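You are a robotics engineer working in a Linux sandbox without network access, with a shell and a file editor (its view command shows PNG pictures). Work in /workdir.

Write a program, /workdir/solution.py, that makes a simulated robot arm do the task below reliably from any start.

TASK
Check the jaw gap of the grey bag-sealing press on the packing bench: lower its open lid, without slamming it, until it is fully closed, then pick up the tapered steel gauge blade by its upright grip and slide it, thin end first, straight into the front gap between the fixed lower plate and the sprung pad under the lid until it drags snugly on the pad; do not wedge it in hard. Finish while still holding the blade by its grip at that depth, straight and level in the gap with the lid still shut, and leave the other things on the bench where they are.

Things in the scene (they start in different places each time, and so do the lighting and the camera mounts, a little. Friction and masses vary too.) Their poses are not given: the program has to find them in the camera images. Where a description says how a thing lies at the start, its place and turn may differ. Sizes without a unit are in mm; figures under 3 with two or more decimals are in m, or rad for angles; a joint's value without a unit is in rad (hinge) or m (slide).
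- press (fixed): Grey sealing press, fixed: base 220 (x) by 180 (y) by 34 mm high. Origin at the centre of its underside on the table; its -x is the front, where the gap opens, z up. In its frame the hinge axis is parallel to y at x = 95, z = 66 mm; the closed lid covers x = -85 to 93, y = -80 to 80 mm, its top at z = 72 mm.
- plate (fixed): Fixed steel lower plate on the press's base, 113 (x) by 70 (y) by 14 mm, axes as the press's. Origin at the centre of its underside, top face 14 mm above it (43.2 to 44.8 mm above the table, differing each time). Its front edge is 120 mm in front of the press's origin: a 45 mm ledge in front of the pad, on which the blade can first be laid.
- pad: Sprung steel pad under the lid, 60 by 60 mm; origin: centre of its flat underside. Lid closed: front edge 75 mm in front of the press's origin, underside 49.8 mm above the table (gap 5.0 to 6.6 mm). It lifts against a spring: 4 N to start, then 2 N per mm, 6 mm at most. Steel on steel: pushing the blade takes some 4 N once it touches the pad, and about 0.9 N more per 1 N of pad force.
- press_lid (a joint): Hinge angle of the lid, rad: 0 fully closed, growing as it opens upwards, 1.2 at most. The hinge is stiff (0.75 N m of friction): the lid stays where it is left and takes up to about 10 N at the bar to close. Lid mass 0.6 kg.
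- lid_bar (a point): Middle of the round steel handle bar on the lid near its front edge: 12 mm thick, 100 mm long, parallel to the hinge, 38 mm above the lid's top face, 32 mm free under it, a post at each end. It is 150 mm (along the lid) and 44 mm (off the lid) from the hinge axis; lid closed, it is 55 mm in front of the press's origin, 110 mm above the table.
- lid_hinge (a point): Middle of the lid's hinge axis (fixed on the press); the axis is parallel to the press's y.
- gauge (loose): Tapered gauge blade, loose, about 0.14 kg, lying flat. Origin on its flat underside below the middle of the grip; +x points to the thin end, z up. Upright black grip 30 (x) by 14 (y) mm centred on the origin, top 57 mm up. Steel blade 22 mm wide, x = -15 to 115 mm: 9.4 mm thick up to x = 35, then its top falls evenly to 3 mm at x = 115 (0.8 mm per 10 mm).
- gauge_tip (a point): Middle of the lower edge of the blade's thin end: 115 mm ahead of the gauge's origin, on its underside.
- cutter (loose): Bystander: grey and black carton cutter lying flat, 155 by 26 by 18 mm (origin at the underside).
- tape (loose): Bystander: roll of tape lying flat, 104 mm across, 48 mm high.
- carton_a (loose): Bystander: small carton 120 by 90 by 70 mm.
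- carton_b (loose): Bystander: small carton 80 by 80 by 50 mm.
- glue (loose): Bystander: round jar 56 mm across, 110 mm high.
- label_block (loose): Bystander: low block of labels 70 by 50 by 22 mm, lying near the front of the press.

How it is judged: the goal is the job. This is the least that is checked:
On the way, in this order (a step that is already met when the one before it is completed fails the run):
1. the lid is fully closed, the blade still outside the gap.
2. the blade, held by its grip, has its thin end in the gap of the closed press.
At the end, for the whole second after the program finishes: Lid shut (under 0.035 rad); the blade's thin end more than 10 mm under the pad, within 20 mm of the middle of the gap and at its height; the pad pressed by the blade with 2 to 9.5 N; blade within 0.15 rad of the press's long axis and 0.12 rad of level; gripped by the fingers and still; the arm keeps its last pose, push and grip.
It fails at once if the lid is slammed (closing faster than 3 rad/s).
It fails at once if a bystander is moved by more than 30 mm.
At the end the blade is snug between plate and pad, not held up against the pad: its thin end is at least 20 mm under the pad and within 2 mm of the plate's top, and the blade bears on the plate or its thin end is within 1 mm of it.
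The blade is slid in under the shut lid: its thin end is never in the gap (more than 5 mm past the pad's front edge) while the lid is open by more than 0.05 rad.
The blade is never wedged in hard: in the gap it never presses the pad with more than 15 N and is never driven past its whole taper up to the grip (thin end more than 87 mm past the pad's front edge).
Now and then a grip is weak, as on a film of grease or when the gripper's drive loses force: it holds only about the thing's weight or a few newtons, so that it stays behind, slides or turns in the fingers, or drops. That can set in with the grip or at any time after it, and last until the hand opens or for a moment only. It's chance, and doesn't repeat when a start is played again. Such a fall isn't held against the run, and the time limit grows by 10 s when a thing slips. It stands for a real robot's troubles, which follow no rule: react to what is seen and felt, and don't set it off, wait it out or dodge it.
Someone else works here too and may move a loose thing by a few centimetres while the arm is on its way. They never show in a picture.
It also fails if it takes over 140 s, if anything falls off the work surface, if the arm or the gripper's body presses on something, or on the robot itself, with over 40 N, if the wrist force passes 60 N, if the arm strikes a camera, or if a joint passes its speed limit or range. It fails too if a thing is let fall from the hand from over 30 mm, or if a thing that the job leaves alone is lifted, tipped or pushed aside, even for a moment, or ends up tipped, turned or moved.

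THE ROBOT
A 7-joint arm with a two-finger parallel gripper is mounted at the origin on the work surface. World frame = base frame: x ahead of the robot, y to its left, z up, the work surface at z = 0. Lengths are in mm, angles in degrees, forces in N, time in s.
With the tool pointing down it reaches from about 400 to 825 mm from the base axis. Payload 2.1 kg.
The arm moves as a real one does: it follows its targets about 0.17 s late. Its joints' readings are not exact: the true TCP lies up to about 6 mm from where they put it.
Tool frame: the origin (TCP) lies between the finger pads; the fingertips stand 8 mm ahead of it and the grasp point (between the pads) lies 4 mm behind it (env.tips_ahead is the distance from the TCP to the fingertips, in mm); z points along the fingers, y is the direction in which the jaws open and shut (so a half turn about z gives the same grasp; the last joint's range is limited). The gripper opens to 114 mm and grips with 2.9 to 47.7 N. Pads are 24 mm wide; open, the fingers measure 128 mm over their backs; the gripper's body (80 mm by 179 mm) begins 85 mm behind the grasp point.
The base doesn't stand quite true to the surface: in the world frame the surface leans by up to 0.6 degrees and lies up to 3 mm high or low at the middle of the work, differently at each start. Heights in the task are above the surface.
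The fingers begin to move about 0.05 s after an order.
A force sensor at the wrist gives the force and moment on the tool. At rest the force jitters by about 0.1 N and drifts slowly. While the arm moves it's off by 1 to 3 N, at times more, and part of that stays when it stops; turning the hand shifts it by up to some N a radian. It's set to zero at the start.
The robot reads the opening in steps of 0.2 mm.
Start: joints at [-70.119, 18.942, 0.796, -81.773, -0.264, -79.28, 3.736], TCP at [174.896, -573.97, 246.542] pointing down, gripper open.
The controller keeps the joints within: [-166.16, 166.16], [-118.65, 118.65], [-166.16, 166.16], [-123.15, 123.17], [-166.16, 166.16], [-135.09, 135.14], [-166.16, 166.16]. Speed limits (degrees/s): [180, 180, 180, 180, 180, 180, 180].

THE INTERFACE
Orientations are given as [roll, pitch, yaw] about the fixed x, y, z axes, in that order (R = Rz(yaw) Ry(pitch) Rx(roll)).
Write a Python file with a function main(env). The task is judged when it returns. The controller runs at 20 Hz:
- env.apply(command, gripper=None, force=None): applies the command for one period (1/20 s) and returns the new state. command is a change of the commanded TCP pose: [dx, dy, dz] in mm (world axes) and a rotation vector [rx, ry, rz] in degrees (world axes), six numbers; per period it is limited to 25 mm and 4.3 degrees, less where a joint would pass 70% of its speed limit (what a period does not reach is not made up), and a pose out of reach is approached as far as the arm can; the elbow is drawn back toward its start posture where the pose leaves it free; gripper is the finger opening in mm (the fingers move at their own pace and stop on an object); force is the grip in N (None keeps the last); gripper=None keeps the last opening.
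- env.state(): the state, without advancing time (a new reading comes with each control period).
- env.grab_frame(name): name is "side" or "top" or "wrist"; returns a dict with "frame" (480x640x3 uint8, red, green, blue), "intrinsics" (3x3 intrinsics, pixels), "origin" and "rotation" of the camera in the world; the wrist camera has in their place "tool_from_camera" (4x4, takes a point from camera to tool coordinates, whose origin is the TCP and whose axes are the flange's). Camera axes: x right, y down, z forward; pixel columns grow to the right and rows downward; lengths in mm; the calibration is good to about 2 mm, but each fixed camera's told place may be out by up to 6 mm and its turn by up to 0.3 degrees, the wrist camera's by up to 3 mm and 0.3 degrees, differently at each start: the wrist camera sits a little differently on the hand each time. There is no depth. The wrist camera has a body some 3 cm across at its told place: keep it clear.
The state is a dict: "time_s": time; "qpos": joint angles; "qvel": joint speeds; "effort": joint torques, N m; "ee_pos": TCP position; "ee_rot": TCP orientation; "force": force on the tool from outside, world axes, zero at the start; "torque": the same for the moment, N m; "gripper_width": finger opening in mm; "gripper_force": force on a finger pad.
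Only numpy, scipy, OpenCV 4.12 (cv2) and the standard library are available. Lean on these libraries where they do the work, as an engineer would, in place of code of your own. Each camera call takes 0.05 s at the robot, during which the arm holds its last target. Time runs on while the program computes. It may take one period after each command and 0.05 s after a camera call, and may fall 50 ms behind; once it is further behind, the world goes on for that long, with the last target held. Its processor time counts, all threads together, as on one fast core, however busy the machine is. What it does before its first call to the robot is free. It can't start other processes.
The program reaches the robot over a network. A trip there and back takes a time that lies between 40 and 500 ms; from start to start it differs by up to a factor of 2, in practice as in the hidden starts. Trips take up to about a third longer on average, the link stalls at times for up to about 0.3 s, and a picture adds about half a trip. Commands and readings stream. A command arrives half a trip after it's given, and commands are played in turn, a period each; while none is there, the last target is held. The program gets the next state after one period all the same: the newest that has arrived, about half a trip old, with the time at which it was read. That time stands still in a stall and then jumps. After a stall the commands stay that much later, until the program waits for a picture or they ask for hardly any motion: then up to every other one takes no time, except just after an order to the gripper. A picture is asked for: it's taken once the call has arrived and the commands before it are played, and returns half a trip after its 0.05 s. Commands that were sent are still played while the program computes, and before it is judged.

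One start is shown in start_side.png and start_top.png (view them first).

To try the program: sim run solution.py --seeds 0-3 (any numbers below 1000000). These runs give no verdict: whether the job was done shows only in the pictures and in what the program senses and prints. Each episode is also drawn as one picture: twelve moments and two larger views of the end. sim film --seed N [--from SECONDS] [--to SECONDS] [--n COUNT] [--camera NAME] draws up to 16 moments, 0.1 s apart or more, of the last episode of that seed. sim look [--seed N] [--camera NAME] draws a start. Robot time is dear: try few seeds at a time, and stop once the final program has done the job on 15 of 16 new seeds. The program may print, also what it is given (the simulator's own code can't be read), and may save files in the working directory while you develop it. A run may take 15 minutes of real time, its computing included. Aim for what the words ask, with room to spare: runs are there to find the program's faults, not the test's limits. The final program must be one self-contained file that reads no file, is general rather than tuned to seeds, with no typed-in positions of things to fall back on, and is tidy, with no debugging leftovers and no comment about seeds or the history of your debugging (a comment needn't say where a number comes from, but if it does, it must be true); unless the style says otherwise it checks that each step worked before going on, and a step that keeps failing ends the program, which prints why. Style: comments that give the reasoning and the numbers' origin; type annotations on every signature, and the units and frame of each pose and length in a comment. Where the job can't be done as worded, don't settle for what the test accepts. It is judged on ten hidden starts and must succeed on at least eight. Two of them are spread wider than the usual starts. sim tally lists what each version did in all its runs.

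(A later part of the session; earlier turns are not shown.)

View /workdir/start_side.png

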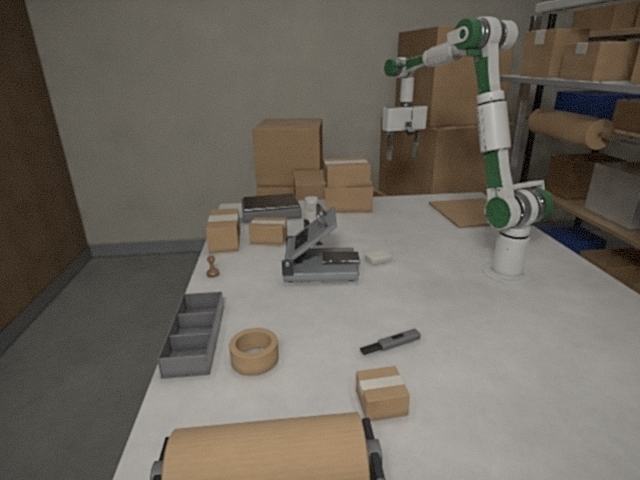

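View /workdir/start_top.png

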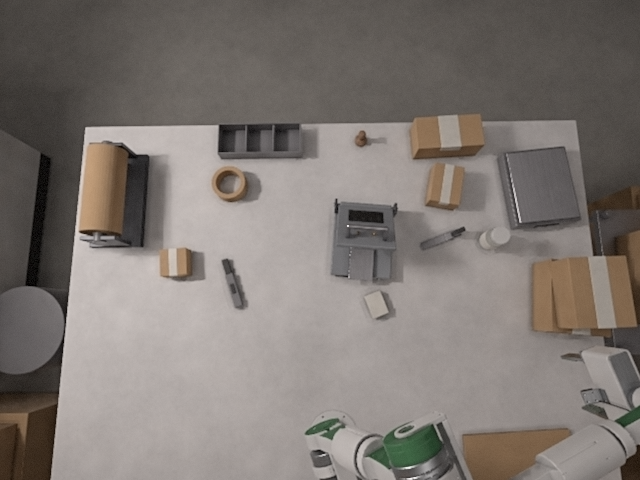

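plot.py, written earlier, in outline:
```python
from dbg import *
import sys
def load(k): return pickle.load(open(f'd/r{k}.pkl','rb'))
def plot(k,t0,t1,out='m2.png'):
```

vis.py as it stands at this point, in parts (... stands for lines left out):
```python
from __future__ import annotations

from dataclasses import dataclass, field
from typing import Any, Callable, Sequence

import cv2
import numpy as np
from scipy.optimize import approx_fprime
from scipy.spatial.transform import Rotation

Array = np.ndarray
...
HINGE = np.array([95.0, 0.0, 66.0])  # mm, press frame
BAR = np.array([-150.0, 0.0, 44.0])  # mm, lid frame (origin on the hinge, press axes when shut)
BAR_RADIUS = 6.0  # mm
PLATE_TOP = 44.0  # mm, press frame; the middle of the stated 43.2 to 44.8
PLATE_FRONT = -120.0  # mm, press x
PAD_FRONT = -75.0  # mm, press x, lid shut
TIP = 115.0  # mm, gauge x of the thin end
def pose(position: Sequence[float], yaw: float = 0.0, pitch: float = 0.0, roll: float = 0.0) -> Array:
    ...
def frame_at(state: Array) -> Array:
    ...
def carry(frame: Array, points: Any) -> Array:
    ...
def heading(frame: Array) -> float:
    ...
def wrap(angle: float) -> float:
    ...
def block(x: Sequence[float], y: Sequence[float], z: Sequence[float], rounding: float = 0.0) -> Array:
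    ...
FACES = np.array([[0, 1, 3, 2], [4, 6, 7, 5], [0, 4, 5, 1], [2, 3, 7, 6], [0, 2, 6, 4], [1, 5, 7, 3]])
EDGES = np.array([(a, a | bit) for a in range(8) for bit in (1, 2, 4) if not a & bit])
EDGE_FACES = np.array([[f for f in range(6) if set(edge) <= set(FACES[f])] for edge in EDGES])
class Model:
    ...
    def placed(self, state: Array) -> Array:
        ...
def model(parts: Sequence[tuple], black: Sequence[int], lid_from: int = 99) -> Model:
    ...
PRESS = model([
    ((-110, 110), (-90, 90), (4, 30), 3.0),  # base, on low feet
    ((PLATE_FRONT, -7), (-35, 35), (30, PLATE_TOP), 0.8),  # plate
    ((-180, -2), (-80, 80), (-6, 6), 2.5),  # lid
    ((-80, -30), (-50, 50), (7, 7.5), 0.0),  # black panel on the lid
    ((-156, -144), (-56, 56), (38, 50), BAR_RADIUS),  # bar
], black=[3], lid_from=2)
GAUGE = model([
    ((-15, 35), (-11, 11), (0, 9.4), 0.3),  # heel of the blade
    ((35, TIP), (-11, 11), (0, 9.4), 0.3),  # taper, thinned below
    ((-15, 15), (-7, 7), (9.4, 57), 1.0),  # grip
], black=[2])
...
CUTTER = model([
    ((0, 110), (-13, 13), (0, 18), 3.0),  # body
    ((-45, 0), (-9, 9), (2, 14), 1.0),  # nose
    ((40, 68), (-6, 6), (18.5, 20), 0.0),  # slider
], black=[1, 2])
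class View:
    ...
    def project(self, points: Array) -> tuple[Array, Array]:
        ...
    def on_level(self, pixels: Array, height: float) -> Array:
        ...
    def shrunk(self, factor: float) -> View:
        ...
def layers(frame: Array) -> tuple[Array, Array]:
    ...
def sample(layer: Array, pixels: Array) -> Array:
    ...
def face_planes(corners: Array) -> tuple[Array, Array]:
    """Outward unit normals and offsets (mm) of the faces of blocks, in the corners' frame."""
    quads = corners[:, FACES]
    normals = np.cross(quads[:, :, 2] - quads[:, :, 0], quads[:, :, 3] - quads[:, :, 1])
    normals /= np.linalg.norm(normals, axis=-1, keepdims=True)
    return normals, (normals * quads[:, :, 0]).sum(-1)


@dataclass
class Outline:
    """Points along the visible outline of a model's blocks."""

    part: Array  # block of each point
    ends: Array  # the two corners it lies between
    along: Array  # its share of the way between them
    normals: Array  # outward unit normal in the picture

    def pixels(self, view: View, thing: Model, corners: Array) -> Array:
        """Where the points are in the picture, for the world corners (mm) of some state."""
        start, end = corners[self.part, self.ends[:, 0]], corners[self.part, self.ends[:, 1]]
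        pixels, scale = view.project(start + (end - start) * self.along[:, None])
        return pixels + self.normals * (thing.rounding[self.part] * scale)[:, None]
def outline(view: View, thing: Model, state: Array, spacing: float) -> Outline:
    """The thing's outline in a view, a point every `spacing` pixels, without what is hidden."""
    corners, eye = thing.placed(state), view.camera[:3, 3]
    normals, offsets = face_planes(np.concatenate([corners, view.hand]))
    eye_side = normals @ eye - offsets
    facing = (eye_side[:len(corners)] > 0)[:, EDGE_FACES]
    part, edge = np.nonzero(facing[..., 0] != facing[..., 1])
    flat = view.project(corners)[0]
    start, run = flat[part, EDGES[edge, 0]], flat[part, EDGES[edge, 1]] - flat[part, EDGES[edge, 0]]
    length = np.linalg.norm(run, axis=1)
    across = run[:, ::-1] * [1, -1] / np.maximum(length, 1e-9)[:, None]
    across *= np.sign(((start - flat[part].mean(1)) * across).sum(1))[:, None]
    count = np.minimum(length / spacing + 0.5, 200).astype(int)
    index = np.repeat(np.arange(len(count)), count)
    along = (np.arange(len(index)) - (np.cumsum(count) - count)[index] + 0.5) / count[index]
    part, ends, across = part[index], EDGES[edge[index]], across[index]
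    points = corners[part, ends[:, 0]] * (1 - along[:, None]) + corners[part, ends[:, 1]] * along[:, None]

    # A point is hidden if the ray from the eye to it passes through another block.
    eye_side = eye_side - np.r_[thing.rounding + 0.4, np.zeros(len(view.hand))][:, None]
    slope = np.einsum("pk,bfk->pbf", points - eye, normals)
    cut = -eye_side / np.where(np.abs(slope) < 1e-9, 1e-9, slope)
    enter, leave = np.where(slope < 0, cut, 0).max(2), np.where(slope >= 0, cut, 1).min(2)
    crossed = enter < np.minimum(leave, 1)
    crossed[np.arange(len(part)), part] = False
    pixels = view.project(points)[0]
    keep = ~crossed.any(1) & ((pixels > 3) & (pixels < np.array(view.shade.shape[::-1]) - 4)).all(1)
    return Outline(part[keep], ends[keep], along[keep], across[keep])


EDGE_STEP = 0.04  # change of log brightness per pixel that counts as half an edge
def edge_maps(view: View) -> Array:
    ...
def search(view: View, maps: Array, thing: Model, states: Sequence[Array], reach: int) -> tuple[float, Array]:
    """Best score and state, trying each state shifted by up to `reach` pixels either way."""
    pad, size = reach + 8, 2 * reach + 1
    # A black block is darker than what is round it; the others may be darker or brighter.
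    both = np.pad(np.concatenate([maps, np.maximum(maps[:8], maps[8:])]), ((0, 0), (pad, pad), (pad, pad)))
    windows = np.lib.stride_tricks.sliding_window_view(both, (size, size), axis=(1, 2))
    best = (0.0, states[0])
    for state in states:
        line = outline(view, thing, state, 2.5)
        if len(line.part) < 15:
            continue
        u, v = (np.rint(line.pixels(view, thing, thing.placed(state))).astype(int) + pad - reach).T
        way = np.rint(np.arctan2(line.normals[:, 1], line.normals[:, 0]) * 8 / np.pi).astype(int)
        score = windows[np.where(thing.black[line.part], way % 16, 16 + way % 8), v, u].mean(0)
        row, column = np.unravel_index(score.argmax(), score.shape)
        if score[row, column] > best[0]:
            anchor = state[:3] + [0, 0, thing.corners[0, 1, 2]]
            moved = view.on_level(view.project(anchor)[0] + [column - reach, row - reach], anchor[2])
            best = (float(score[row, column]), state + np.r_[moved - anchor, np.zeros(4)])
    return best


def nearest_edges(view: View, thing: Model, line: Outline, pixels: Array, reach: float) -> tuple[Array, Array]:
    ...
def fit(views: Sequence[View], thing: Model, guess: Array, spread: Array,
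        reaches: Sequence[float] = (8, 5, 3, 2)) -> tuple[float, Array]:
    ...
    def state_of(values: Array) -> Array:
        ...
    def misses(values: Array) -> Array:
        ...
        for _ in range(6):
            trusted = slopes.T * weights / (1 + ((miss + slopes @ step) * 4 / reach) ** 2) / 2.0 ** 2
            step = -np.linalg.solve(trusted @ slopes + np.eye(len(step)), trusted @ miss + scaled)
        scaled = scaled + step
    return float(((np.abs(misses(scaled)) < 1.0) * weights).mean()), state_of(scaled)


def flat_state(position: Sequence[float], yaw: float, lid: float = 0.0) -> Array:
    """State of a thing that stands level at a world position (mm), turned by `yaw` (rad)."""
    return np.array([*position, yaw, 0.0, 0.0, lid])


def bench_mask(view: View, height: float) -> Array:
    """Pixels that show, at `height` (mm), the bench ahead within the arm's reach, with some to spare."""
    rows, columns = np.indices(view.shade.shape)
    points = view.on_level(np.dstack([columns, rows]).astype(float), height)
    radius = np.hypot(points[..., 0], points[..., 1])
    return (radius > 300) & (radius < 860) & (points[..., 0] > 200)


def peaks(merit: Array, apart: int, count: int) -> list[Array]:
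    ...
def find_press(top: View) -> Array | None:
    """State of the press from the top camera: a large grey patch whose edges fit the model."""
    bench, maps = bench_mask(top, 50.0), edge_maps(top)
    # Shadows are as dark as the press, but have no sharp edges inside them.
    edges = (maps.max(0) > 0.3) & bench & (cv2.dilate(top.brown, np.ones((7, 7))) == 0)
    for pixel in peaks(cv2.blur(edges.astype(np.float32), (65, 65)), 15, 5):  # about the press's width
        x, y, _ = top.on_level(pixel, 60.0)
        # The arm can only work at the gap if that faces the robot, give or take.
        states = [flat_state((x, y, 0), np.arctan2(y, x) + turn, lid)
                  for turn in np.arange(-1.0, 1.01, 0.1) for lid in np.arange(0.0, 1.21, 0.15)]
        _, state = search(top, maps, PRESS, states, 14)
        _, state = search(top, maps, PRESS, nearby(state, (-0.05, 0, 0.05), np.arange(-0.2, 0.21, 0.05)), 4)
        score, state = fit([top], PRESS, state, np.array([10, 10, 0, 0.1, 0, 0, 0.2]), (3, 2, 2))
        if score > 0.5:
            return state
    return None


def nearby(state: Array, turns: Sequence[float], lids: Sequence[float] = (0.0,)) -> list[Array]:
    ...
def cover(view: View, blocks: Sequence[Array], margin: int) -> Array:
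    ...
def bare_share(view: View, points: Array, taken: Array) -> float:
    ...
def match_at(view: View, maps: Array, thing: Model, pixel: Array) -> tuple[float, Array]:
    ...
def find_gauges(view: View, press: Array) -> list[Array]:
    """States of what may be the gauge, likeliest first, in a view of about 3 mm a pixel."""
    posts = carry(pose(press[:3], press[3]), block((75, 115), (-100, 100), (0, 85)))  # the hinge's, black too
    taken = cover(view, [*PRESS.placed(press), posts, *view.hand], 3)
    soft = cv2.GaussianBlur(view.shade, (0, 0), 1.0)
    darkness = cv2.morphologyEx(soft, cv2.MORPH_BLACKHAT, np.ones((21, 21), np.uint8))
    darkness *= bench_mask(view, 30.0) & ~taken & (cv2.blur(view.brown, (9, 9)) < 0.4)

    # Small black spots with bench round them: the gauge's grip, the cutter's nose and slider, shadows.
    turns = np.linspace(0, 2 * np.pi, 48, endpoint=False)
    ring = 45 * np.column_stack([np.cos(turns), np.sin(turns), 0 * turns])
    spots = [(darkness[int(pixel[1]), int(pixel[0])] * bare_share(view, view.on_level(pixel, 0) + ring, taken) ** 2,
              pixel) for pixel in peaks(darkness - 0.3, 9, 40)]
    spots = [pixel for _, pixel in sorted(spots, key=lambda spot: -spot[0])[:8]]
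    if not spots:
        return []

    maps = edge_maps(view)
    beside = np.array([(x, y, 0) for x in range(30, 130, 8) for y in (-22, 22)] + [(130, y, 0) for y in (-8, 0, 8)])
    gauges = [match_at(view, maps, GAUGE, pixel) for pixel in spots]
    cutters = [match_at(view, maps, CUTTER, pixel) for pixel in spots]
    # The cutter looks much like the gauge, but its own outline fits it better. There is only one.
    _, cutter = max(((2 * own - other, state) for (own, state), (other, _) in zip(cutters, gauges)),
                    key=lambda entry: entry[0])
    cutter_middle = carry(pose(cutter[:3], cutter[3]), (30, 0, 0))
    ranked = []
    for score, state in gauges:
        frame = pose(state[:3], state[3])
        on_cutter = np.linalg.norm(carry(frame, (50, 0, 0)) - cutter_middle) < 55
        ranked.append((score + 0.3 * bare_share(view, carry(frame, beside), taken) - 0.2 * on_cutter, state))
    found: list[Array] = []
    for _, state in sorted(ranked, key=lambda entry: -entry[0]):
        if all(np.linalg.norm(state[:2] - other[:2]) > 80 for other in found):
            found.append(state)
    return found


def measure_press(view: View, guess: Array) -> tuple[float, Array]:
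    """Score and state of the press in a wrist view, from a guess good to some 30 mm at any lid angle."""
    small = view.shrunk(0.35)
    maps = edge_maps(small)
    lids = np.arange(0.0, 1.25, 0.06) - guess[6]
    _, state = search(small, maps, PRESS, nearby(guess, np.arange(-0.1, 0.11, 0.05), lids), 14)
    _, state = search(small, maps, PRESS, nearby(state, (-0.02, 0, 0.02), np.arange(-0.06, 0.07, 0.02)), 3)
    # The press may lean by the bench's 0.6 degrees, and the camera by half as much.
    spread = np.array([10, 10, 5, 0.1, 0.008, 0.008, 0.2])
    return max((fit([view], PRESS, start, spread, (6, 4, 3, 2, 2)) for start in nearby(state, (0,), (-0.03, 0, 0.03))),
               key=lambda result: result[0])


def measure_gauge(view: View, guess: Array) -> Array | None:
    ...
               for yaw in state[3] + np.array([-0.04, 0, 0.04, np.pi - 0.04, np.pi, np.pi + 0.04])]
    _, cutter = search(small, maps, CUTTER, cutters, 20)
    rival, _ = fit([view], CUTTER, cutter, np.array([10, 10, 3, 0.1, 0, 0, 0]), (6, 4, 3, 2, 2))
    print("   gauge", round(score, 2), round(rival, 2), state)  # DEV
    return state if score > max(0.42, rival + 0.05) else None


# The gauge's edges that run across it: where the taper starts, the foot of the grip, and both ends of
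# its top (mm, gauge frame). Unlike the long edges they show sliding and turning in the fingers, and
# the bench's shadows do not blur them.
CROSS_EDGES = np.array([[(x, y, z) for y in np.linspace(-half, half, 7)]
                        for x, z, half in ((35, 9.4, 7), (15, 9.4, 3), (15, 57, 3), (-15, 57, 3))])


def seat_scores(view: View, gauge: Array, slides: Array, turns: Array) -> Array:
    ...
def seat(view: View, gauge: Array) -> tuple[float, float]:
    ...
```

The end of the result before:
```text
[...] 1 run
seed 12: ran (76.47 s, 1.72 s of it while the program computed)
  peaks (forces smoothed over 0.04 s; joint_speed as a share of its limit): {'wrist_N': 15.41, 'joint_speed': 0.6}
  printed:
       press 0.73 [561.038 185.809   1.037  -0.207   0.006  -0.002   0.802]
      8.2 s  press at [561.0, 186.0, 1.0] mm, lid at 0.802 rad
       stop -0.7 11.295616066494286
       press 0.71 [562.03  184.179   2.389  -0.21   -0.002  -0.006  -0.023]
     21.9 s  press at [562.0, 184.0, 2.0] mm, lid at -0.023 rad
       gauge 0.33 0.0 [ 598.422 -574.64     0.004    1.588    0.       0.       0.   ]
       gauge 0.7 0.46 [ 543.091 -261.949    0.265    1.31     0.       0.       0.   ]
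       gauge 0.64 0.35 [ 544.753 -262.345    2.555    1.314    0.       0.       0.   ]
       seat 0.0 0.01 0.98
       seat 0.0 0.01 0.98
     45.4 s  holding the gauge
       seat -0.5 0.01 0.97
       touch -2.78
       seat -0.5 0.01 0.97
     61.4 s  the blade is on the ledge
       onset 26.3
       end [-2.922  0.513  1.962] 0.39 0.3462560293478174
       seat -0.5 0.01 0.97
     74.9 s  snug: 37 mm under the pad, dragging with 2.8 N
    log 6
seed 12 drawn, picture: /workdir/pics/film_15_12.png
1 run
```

```bash
cd /workdir; cat > t6.py <<'E'
from plot import *
ims=[]
for k,i,m,s in ((5,2,PRESS,[562.871,38.178,-4.187,.11,.007,.001,.246]),(3,2,PRESS,[524.762,-19.666,-6.073,-.175,.008,.003,.266]),(3,5,GAUGE,[500.335,-269.471,-.8,5.191,0,0,0]),(4,4,GAUGE,[579.529,-268.823,-.484,5.76,0,0,0]),(4,3,GAUGE,[579.899,-268.225,-.639,2.555,0,0,0]),(3,4,GAUGE,[500.05,322.638,.548,3.777,0,0,0])):
    l,p,n=load(k); ims.append(cv2.resize(draw(mk(p[i]),[(m,np.array(s))],2),None,fx=.7,fy=.7,interpolation=cv2.INTER_AREA))
cv2.imwrite('m.png',np.vstack([np.hstack(ims[i:i+2]) for i in (0,2,4)]))
plot(3,76,94)
E
python3 t6.py
```

View /workdir/m.png

View /workdir/m2.png

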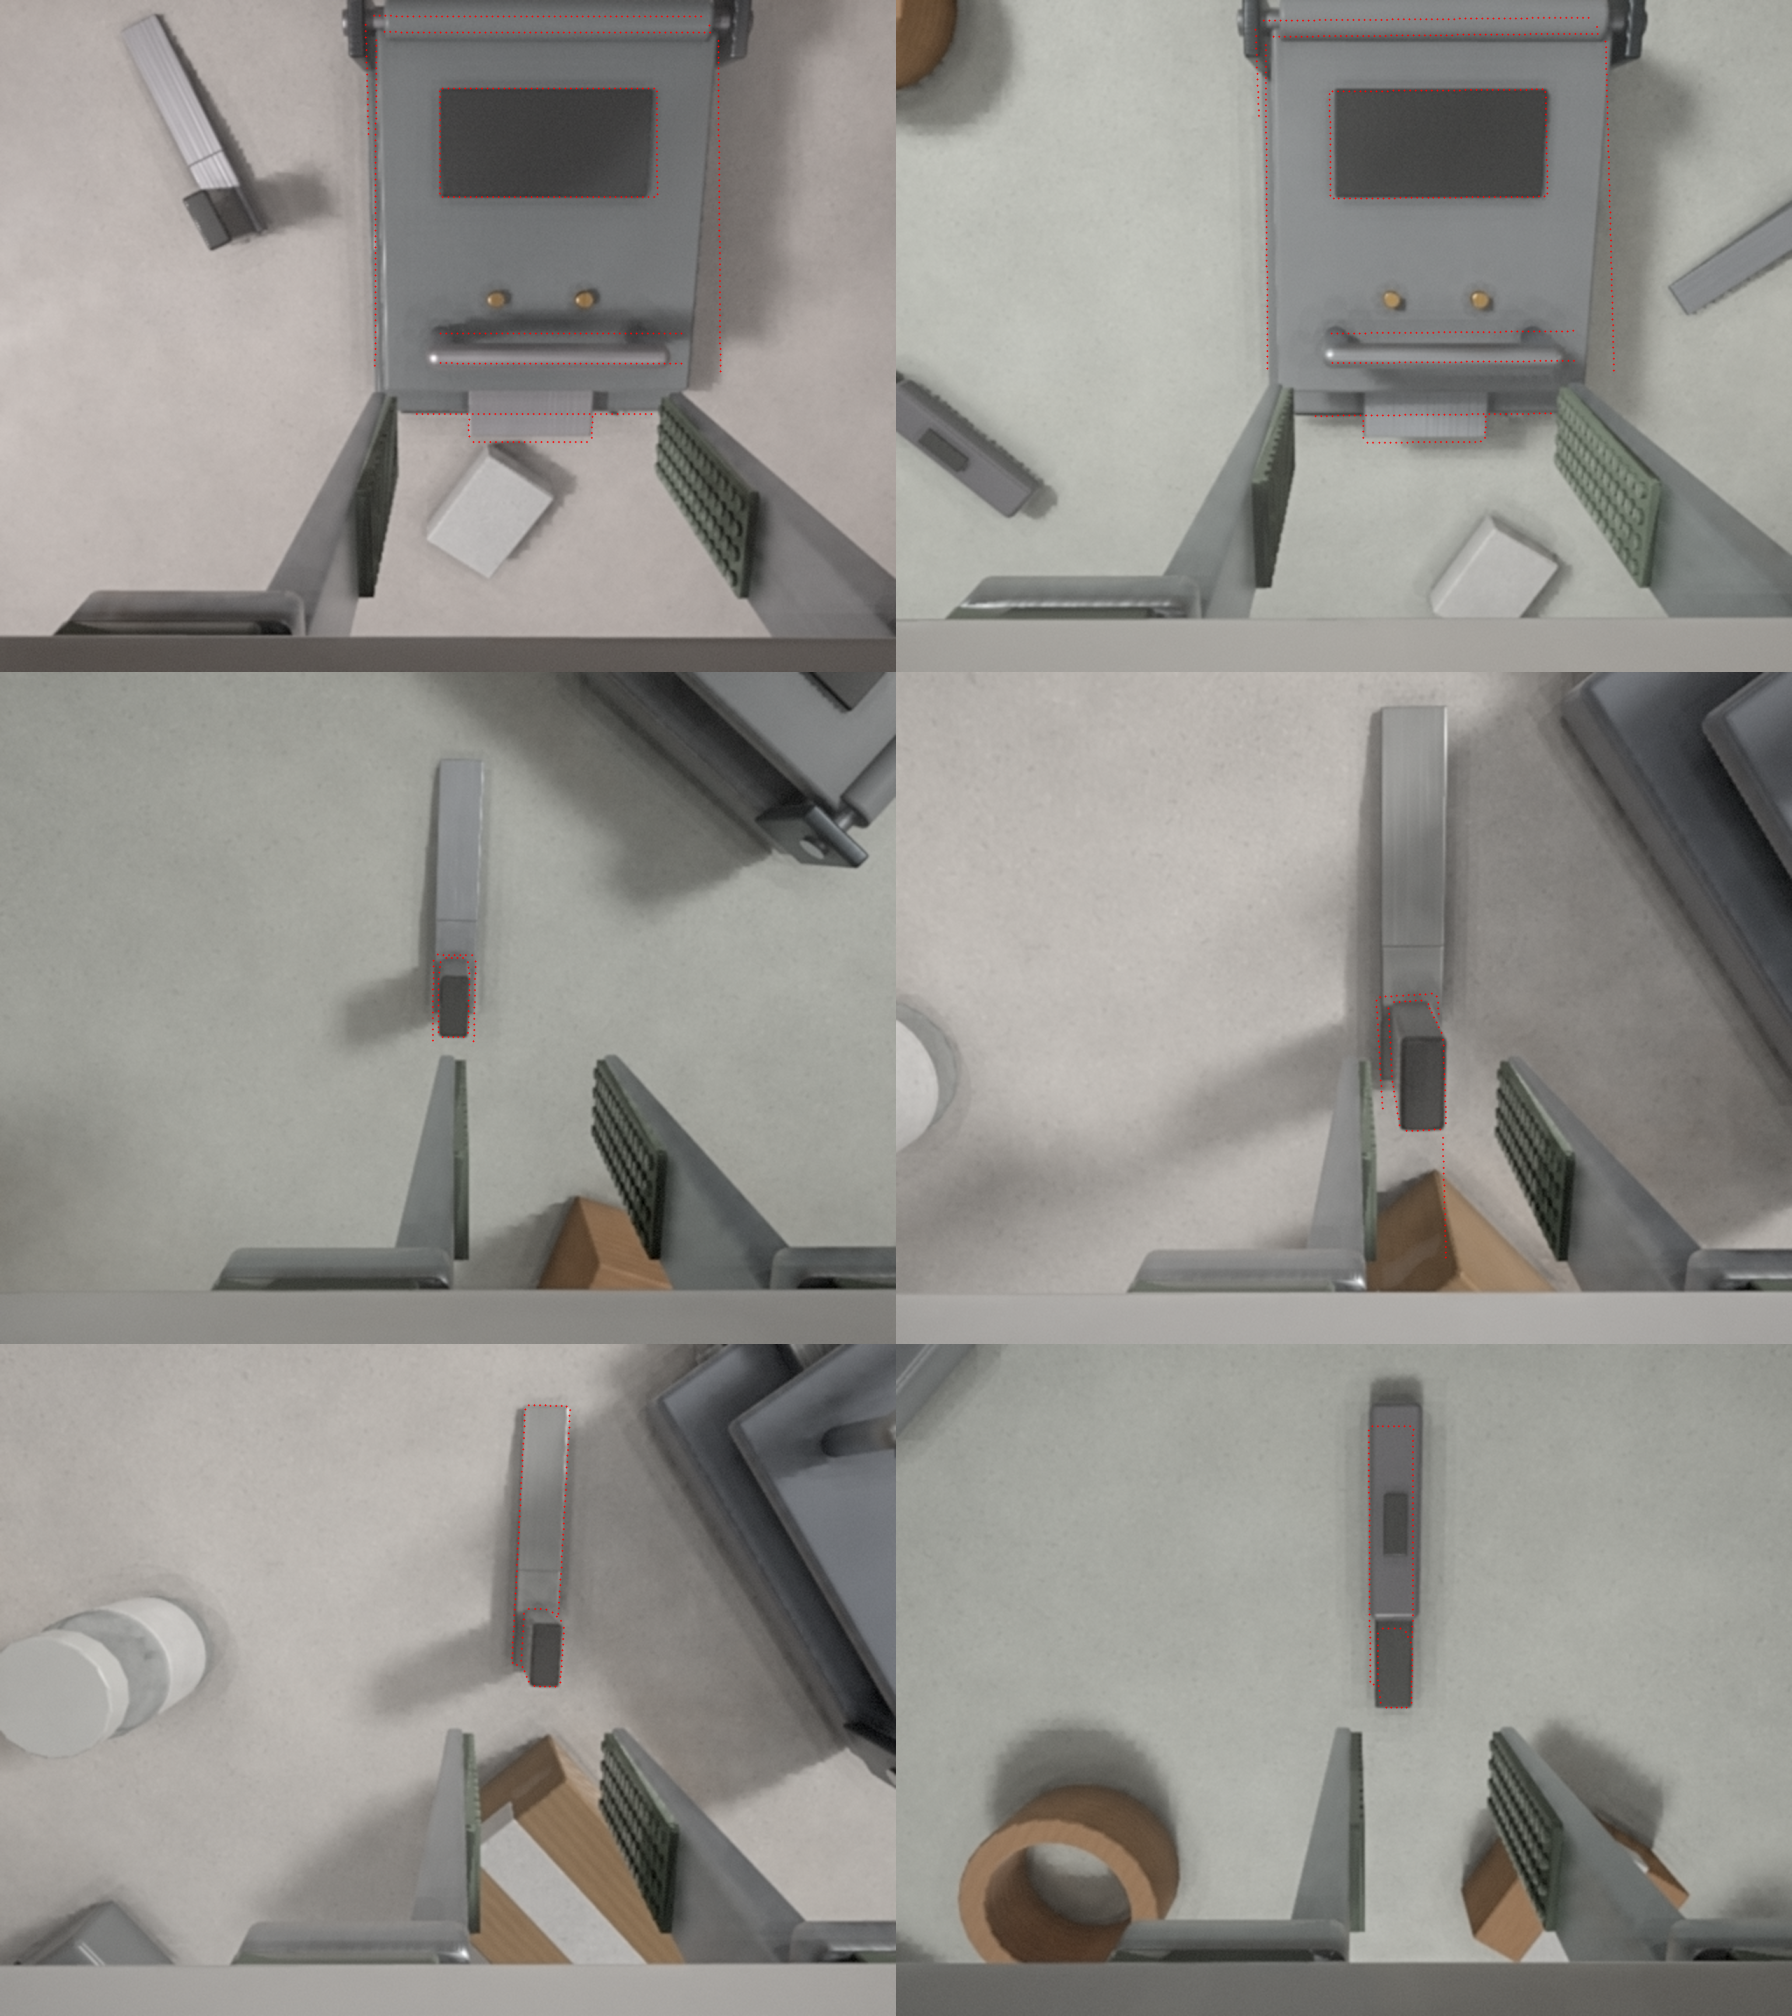

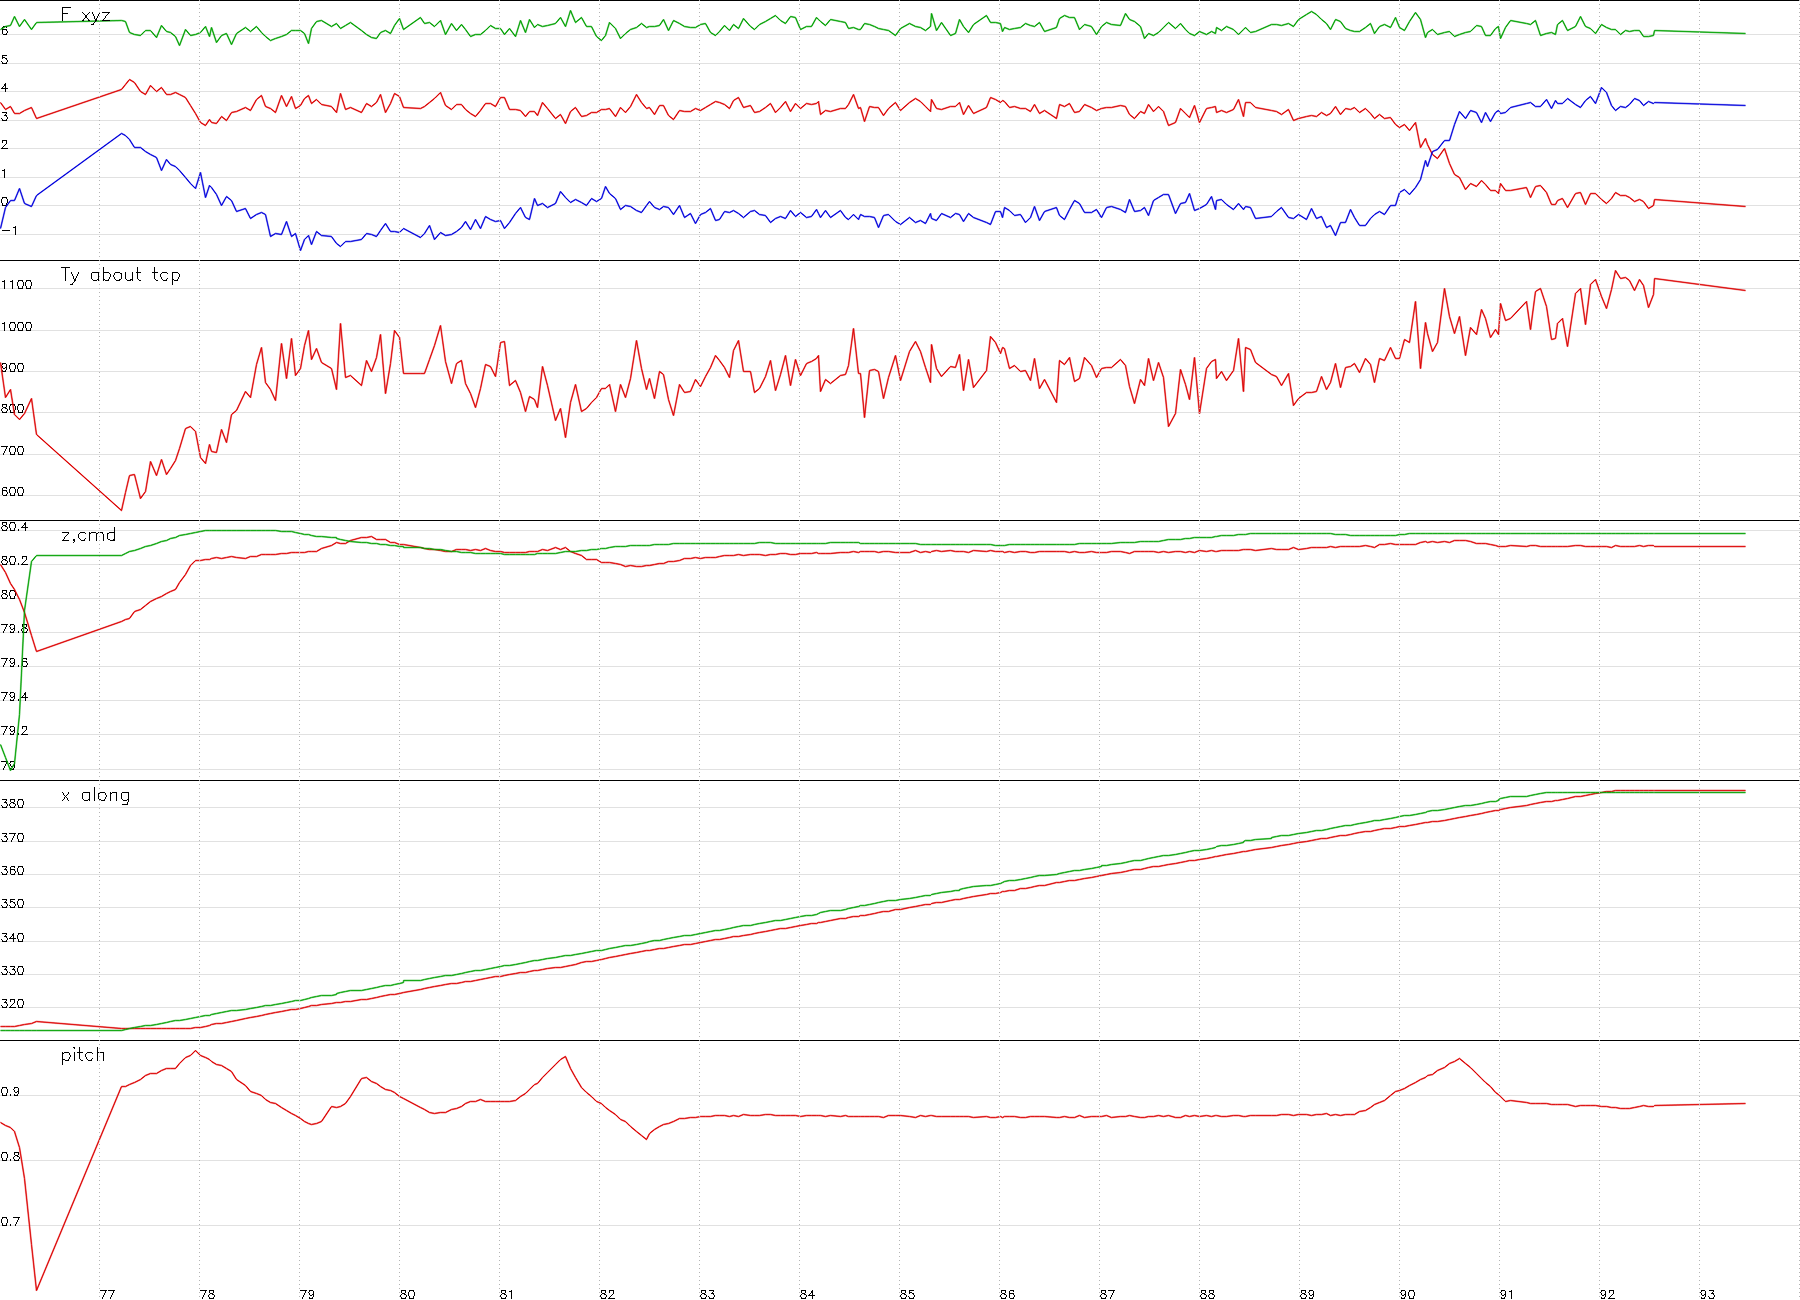

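```bash
cd /workdir; cat > t7.py <<'E'
from plot import *
from scipy.ndimage import uniform_filter1d as uf
for k,t0,t1 in ((0,40,45.5),(0,55,69),(1,48,65),(2,45,59),(6,56,69),(3,72,80),(0,15,20),(1,17,22),(2,17,22)):
    l,p,n=load(k); L=[s for s in l if t0<s['time_s']<t1]
    R=pose((0,0,0),np.radians(L[0]['ee_rot'][2]))[:3,:3]
    F=uf(np.array([s['force']@R for s in L]),8,axis=0);Q=uf(np.array([s['torque']@R*1000 for s in L]),8,axis=0)
    # regress the noisy force on the clean moment
    A=np.c_[Q[:,1],F[:,2],np.ones(len(F))];c=np.linalg.lstsq(A,F[:,0],rcond=None)[0]
    print(k,t0,'L',round(-1/c[0]),'X',round(c[1]/c[0]),'res Nmm',round(np.std(A@c-F[:,0])/abs(c[0])),np.ptp(F,axis=0))
E
python3 t7.py
```

```text
0 40 L 238 X 105 res Nmm 24 [1.407 0.545 4.023]
0 55 L 265 X 103 res Nmm 23 [0.816 0.763 3.014]
1 48 L 238 X 109 res Nmm 29 [1.501 0.576 5.18 ]
2 45 L 241 X 106 res Nmm 24 [1.964 0.472 5.084]
6 56 L 194 X 112 res Nmm 22 [1.081 0.75  3.644]
3 72 L 183 X 102 res Nmm 18 [1.2   0.453 3.561]
0 15 L 977 X 254 res Nmm 171 [ 4.829  1.416 14.056]
1 17 L 123 X -29 res Nmm 44 [ 7.532  1.104 16.76 ]
2 17 L 157 X -17 res Nmm 14 [ 6.763  0.614 18.482]
```

```bash
cd /workdir; cat > ed.py <<'E'
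def rep(f,*prs):
    s=open(f).read()
    for a,b in prs:
        assert s.count(a)==1,(f,a,s.count(a)); s=s.replace(a,b)
    open(f,'w').write(s)
def cut(f,a,b,new):
    s=open(f).read(); i=s.index(a); j=s.index(b,i) if b else len(s); open(f,'w').write(s[:i]+new+s[j:])
E
python3 - <<'E'
from ed import *
rep('vis.py',('''    normals: Array  # outward unit normal in the picture
''','''    normals: Array  # outward unit normal in the picture
    unseen: int  # further points that are behind the hand or outside the picture

    def score(self, total: Any) -> Any:
        """Mean of the points' scores from their sum. Unseen points count little, so hiding does not pay."""
        return (total + 0.2 * self.unseen) / (len(self.part) + self.unseen)
'''),
('''    keep = ~crossed.any(1) & ((pixels > 3) & (pixels < np.array(view.shade.shape[::-1]) - 4)).all(1)
    return Outline(part[keep], ends[keep], along[keep], across[keep])''','''    exposed = ~crossed[:, :len(corners)].any(1)
    keep = ~crossed.any(1) & ((pixels > 3) & (pixels < np.array(view.shade.shape[::-1]) - 4)).all(1)
    return Outline(part[keep], ends[keep], along[keep], across[keep], int((exposed & ~keep).sum()))'''),
("score = windows[np.where(thing.black[line.part], way % 16, 16 + way % 8), v, u].mean(0)","score = line.score(windows[np.where(thing.black[line.part], way % 16, 16 + way % 8), v, u].sum(0))"),
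("(radius < 860)","(radius < 830)"),
("if all(np.linalg.norm(state[:2] - other[:2]) > 80 for other in found):","if np.hypot(*state[:2]) < 790 and all(np.linalg.norm(state[:2] - other[:2]) > 80 for other in found):"))
cut('vis.py','def fit(','def flat_state','''def fit(view: View, thing: Model, guess: Array, spread: Array, reaches: Sequence[float]) -> tuple[float, Array]:
    """Draw the outline onto the edges. Returns the share of it that lies on one, and the state (world).

    `spread` is how far each element of the state may plausibly be from `guess` (mm, rad); 0 fixes it.
    Each round looks for the edges within one of the `reaches` (pixels).
    """
    free = spread > 0
    scaled = np.zeros(free.sum())

    def state_of(values: Array) -> Array:
        state = guess.copy()
        state[free] += values * spread[free]
        return state

    def misses(values: Array) -> Array:
        return ((line.pixels(view, thing, thing.placed(state_of(values))) - goal) * line.normals).sum(1)

    for reach in reaches:
        line = outline(view, thing, state_of(scaled), 4.0)
        if len(line.part) < 15:
            return 0.0, guess
        pixels = line.pixels(view, thing, thing.placed(state_of(scaled)))
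        distance, weights = nearest_edges(view, thing, line, pixels, reach)
        goal = pixels + line.normals * distance[:, None]
        # Reweighted Gauss-Newton: stray edges are discounted, the pull toward the guess is not.
        # Neighbouring points share their errors, hence the generous 2 pixels for each.
        slopes, step = approx_fprime(scaled, misses, 1e-3), np.zeros_like(scaled)
        for _ in range(6):
            trusted = slopes.T * weights / (1 + ((slopes @ step - distance) * 4 / reach) ** 2) / 2.0 ** 2
            step = np.linalg.solve(trusted @ slopes + np.eye(len(step)), trusted @ distance - scaled)
        scaled = scaled + step
    return float(line.score(((np.abs(misses(scaled)) < 1.0) * weights).sum())), state_of(scaled)


''')
cut('vis.py','def measure_press','# The gauge\'s edges that run','''def best(results: Iterable[tuple[float, Array]]) -> tuple[float, Array]:
    """The (score, state) with the highest score."""
    return max(results, key=lambda result: result[0])


def measure_press(view: View, guess: Array) -> tuple[float, Array]:
    """Score and state of the press in a wrist view, from a guess good to some 30 mm at any lid angle."""
    small = view.shrunk(0.35)
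    maps = edge_maps(small)
    # The press may lean by the bench's 0.6 degrees, and the camera by half as much.
    spread, reaches = np.array([10, 10, 5, 0.1, 0.008, 0.008, 0.2]), (6, 4, 3, 2, 2)
    # The lid's many parallel edges can be mistaken for each other, so each band of angles gets a full fit.
    starts = [search(small, maps, PRESS, nearby(guess, np.arange(-0.1, 0.11, 0.05), lids - guess[6]), 14)[1]
              for lids in np.arange(0.0, 1.19, 0.05).reshape(-1, 3)]
    _, state = best(fit(view, PRESS, start, spread, reaches)
                    for start in (*starts, guess, np.r_[guess[:6], 0.0]))
    state[4:6] = 0.0
    return best(fit(view, PRESS, start, spread, reaches) for start in nearby(state, (0,), (-0.03, 0, 0.03)))


def measure_gauge(view: View, guess: Array) -> Array | None:
    """State of the gauge on the bench in a wrist view, if it is within some 70 mm of the guess."""
    small = view.shrunk(0.6 / view.project(guess[:3])[1])  # 0.6 pixels a mm
    maps = edge_maps(small)
    spread, reaches = np.array([10, 10, 3, 0.1, 0, 0, 0]), (6, 4, 3, 2, 2)
    _, near = search(small, maps, GAUGE, nearby(guess, np.arange(-0.7, 0.71, 0.04)), 42)
    # A blade in shadow may have been read the wrong way round from afar: also try all turns about the grip.
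    _, turned = match_at(small, maps, GAUGE, small.project(carry(frame_at(near), GAUGE.corners[2].mean(0)))[0])
    score, state = best(fit(view, GAUGE, start, spread, reaches) for start in (near, turned, guess))
    middle = carry(frame_at(state), (50, 0, 0))
    cutters = [flat_state(middle - carry(pose((0, 0, 0), yaw), (30, 0, 0)), yaw)
               for yaw in state[3] + np.array([-0.04, 0, 0.04, np.pi - 0.04, np.pi, np.pi + 0.04])]
    rival, _ = fit(view, CUTTER, search(small, maps, CUTTER, cutters, 20)[1], spread, reaches)
    print("   gauge", round(score, 2), round(rival, 2), state)  # DEV
    return state if score > max(0.45, rival + 0.05) else None


''')
rep('vis.py',("fit([top], PRESS","fit(top, PRESS"),("Any, Callable, Sequence","Any, Callable, Iterable, Sequence"),
('''    _, cutter = max(((2 * own - other, state) for (own, state), (other, _) in zip(cutters, gauges)),
                    key=lambda entry: entry[0])''','''    _, cutter = best((2 * own - other, state) for (own, state), (other, _) in zip(cutters, gauges))'''),
("    best = (0.0, states[0])","    winner = (0.0, states[0])"),("> best[0]:","> winner[0]:"),("            best = (float(","            winner = (float("),("    return best\n","    return winner\n"))
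E
cat > t8.py <<'E'
from plot import *
import re,time,vis
from multiprocessing import Pool
cv2.setNumThreads(1)
def one(k):
    l,p,n=load(k); out=[f'== {k}']; vis.print=lambda *a: out.append(' '.join(map(str,a)))
    top=mk(p[0]); top.hand=carry(T([175,-574,246],[180,0,-73]),[block((-45,85),(-95,95),(-250,12))]); s=find_press(top); out.append(str([g[[0,1,3]] for g in find_gauges(top,s)]))
    for i,q in enumerate(p):
        if 'origin' in q: continue
        z=q['st']['ee_pos'][2]; w=q['st']['gripper_width']; t=time.time()
        if z>230 and w>60 and i<5 and abs(wrap(np.radians(q['st']['ee_rot'][2])-s[3]))<.15 and np.linalg.norm(q['st']['ee_pos'][:2]-s[:2])<120:
            sc,s=measure_press(mk(q),s); out.append(f'press {sc:.2f} {s} {time.time()-t:.1f}')
        elif w>30 and z>70:
            g=flat_state((*q['st']['ee_pos'][:2],0),np.radians(q['st']['ee_rot'][2]))+[15,-15,0,.15,0,0,0]
            r=measure_gauge(mk(q),g); out[-1]+=f' {"OK" if r is not None else "--"} z={z:.0f} {time.time()-t:.1f}'
    return '\n'.join(out)
print('\n'.join(Pool(4).map(one,map(int,sys.argv[1:]))))
E
OMP_NUM_THREADS=1 python3 t8.py 0 1 2 3 4 5 6; python3 -c "
from plot import *
l,p,n=load(1); print([(s['time_s'],s['gripper_width'],round(s['gripper_force'])) for s in l if 9.2<s['time_s']<11.8][::3])"
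```

```text
== 0
[array([ 445.552, -124.097,    5.004]), array([507.375, 308.061,   3.172]), array([403.449, 276.038,   0.191])]
press 0.66 [633.067  26.148   1.279  -0.303   0.009   0.005   0.689] 0.8
press 0.70 [634.15   26.019   2.898  -0.303   0.008   0.003   0.004] 0.8
   gauge 0.66 0.39 [ 437.37  -120.822   -0.562    4.976    0.       0.       0.   ] OK z=200 0.2
   gauge 0.62 0.36 [ 438.297 -124.838   -1.377    4.978    0.       0.       0.   ] OK z=84 0.2
== 1
[array([ 436.02 , -431.482,    2.547]), array([337.195, -63.345,   5.83 ]), array([517.801, 326.814,   3.041]), array([417.296, 343.491,  -0.06 ])]
press 0.75 [576.547  58.2     1.512  -0.13    0.007   0.009   0.818] 0.8
press 0.66 [576.699  58.112   1.824  -0.131   0.004   0.004  -0.005] 0.9
   gauge 0.66 0.42 [ 433.257 -434.888   -2.181    2.526    0.       0.       0.   ] OK z=200 0.3
   gauge 0.62 0.38 [ 433.57  -434.82    -4.221    2.527    0.       0.       0.   ] OK z=83 0.3
== 2
[array([ 461.61 , -199.541,    4.41 ]), array([572.376, 313.716,   3.433]), array([443.075, 450.457,   5.629]), array([493.785, 288.939,   0.363]), array([695.162, 279.849,   2.296]), array([476.599, -61.247,   4.32 ])]
press 0.72 [501.499 135.547  -2.014   0.077   0.009   0.003   0.674] 1.0
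press 0.71 [501.728 135.609  -1.494   0.077   0.006  -0.002   0.003] 1.0
   gauge 0.61 0.43 [ 463.385 -199.548    0.323    4.359    0.       0.       0.   ] OK z=200 0.4
   gauge 0.68 0.35 [ 464.708 -198.108   -3.754    4.362    0.       0.       0.   ] OK z=85 0.3
== 3
[array([497.682, 322.463,   3.766]), array([ 519.392, -256.169,    2.064]), array([431.348, 273.983,   0.654]), array([682.389, 194.009,   0.654]), array([699.228, 290.188,   6.242])]
press 0.68 [528.518 -22.29   -3.759  -0.186   0.007   0.003   0.687] 0.8
press 0.56 [528.902 -21.984  -3.343  -0.188   0.005  -0.001  -0.014] 0.8
press 0.61 [528.898 -22.251  -3.714  -0.187   0.009  -0.001  -0.024] 0.9
   gauge 0.45 0.77 [500.037 322.638   0.554  -2.507   0.      0.      0.   ] -- z=200 0.3
   gauge 0.78 0.53 [ 500.613 -269.724   -1.906    2.028    0.       0.       0.   ] OK z=200 0.4
   gauge 0.61 0.8 [430.897 274.658   1.106   0.632   0.      0.      0.   ] -- z=200 0.4
   gauge 0.71 0.46 [ 501.026 -269.408   -1.883    2.027    0.       0.       0.   ] OK z=200 0.4
   gauge 0.65 0.43 [ 502.906 -270.157   -3.177    2.03     0.       0.       0.   ] OK z=83 0.4
== 4
[array([ 576.219, -289.169,    2.588]), array([735.455, 270.651,   4.581]), array([457.562, 300.297,   2.618]), array([381.12 , 360.147,   5.79 ])]
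press 0.75 [612.195 -71.959  -0.544   0.063   0.004   0.007   0.676] 1.3
press 0.65 [612.703 -71.97    0.793   0.06    0.003   0.001  -0.002] 1.4
   gauge 0.7 0.36 [ 579.9   -268.204   -0.671    2.556    0.       0.       0.   ] OK z=200 0.4
   gauge 0.71 0.33 [ 579.87  -268.2     -0.579    2.557    0.       0.       0.   ] OK z=84 0.4
   gauge 0.19 0.2 [766.744 324.037  -0.003  -1.7     0.      0.      0.   ] -- z=200 0.4
   gauge 0.58 0.44 [456.64  311.724  -0.025   2.531   0.      0.      0.   ] OK z=200 0.4
   gauge 0.73 0.47 [ 579.727 -268.233   -0.427    2.557    0.       0.       0.   ] OK z=200 0.3
   gauge 0.71 0.33 [ 579.897 -268.271   -0.929    2.557    0.       0.       0.   ] OK z=85 0.2
   gauge 0.21 0.19 [749.902 316.787   0.014   4.503   0.      0.      0.   ] -- z=200 0.2
   gauge 0.31 0.32 [515.378 -58.865   0.054   4.888   0.      0.      0.   ] -- z=200 0.2
   gauge 0.73 0.48 [ 579.691 -268.31    -0.433    2.556    0.       0.       0.   ] OK z=200 0.2
   gauge 0.7 0.46 [ 579.983 -268.188   -1.059    2.559    0.       0.       0.   ] OK z=85 0.2
   gauge 0.31 0.32 [518.981 -46.563  -0.127  -3.003   0.      0.      0.   ] -- z=200 0.2
   gauge 0.22 0.23 [748.016 317.476  -0.055   4.525   0.      0.      0.   ] -- z=200 0.2
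== 5
[array([558.24 , 180.044,   0.584]), array([ 508.866, -342.664,    2.648]), array([363.135,  11.83 ,   5.89 ])]
press 0.65 [565.897  38.775  -4.066   0.11    0.007   0.001   0.555] 0.9
press 0.64 [566.642  38.656  -2.763   0.11    0.003  -0.002  -0.01 ] 1.0
press 0.58 [566.418  38.73   -3.482   0.109   0.005   0.     -0.009] 1.0
press 0.60 [566.656  38.695  -3.16    0.11    0.003  -0.001  -0.011] 0.9
== 6
[array([ 548.333, -256.04 ,    1.279]), array([410.223,  90.541,   2.689]), array([312.123, 129.284,   5.961]), array([571.361, 382.701,   0.483])]
press 0.73 [561.038 185.819   1.061  -0.207   0.006  -0.002   0.802] 0.9
press 0.68 [562.168 184.163   2.308  -0.21   -0.004  -0.005  -0.022] 1.0
   gauge 0.26 0.32 [ 597.675 -637.433   -0.787   -1.439    0.       0.       0.   ] -- z=200 0.2
   gauge 0.7 0.49 [ 543.113 -261.888    0.394    1.31     0.       0.       0.   ] OK z=200 0.3
   gauge 0.64 0.34 [ 544.76  -262.345    2.556    1.314    0.       0.       0.   ] OK z=85 0.2
[(9.2167, 113.62799999999999, 0), (9.4833, 113.62799999999999, 0), (9.5667, 113.62799999999999, 0), (9.7083, 113.62799999999999, 0), (9.9417, 96.696, 0), (10.0917, 76.704, 0), (10.2333, 57.528000000000006, 0), (10.4, 35.088, 0), (10.5333, 17.136, 0), (10.7, 1.02, 0), (10.85, 0.408, 0), (11.0, 0.408, 0), (11.1333, 0.408, 0), (11.3, 0.408, 0), (11.3917, 0.408, 0), (11.5083, 0.408, 0), (11.725, 0.408, 0)]
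```

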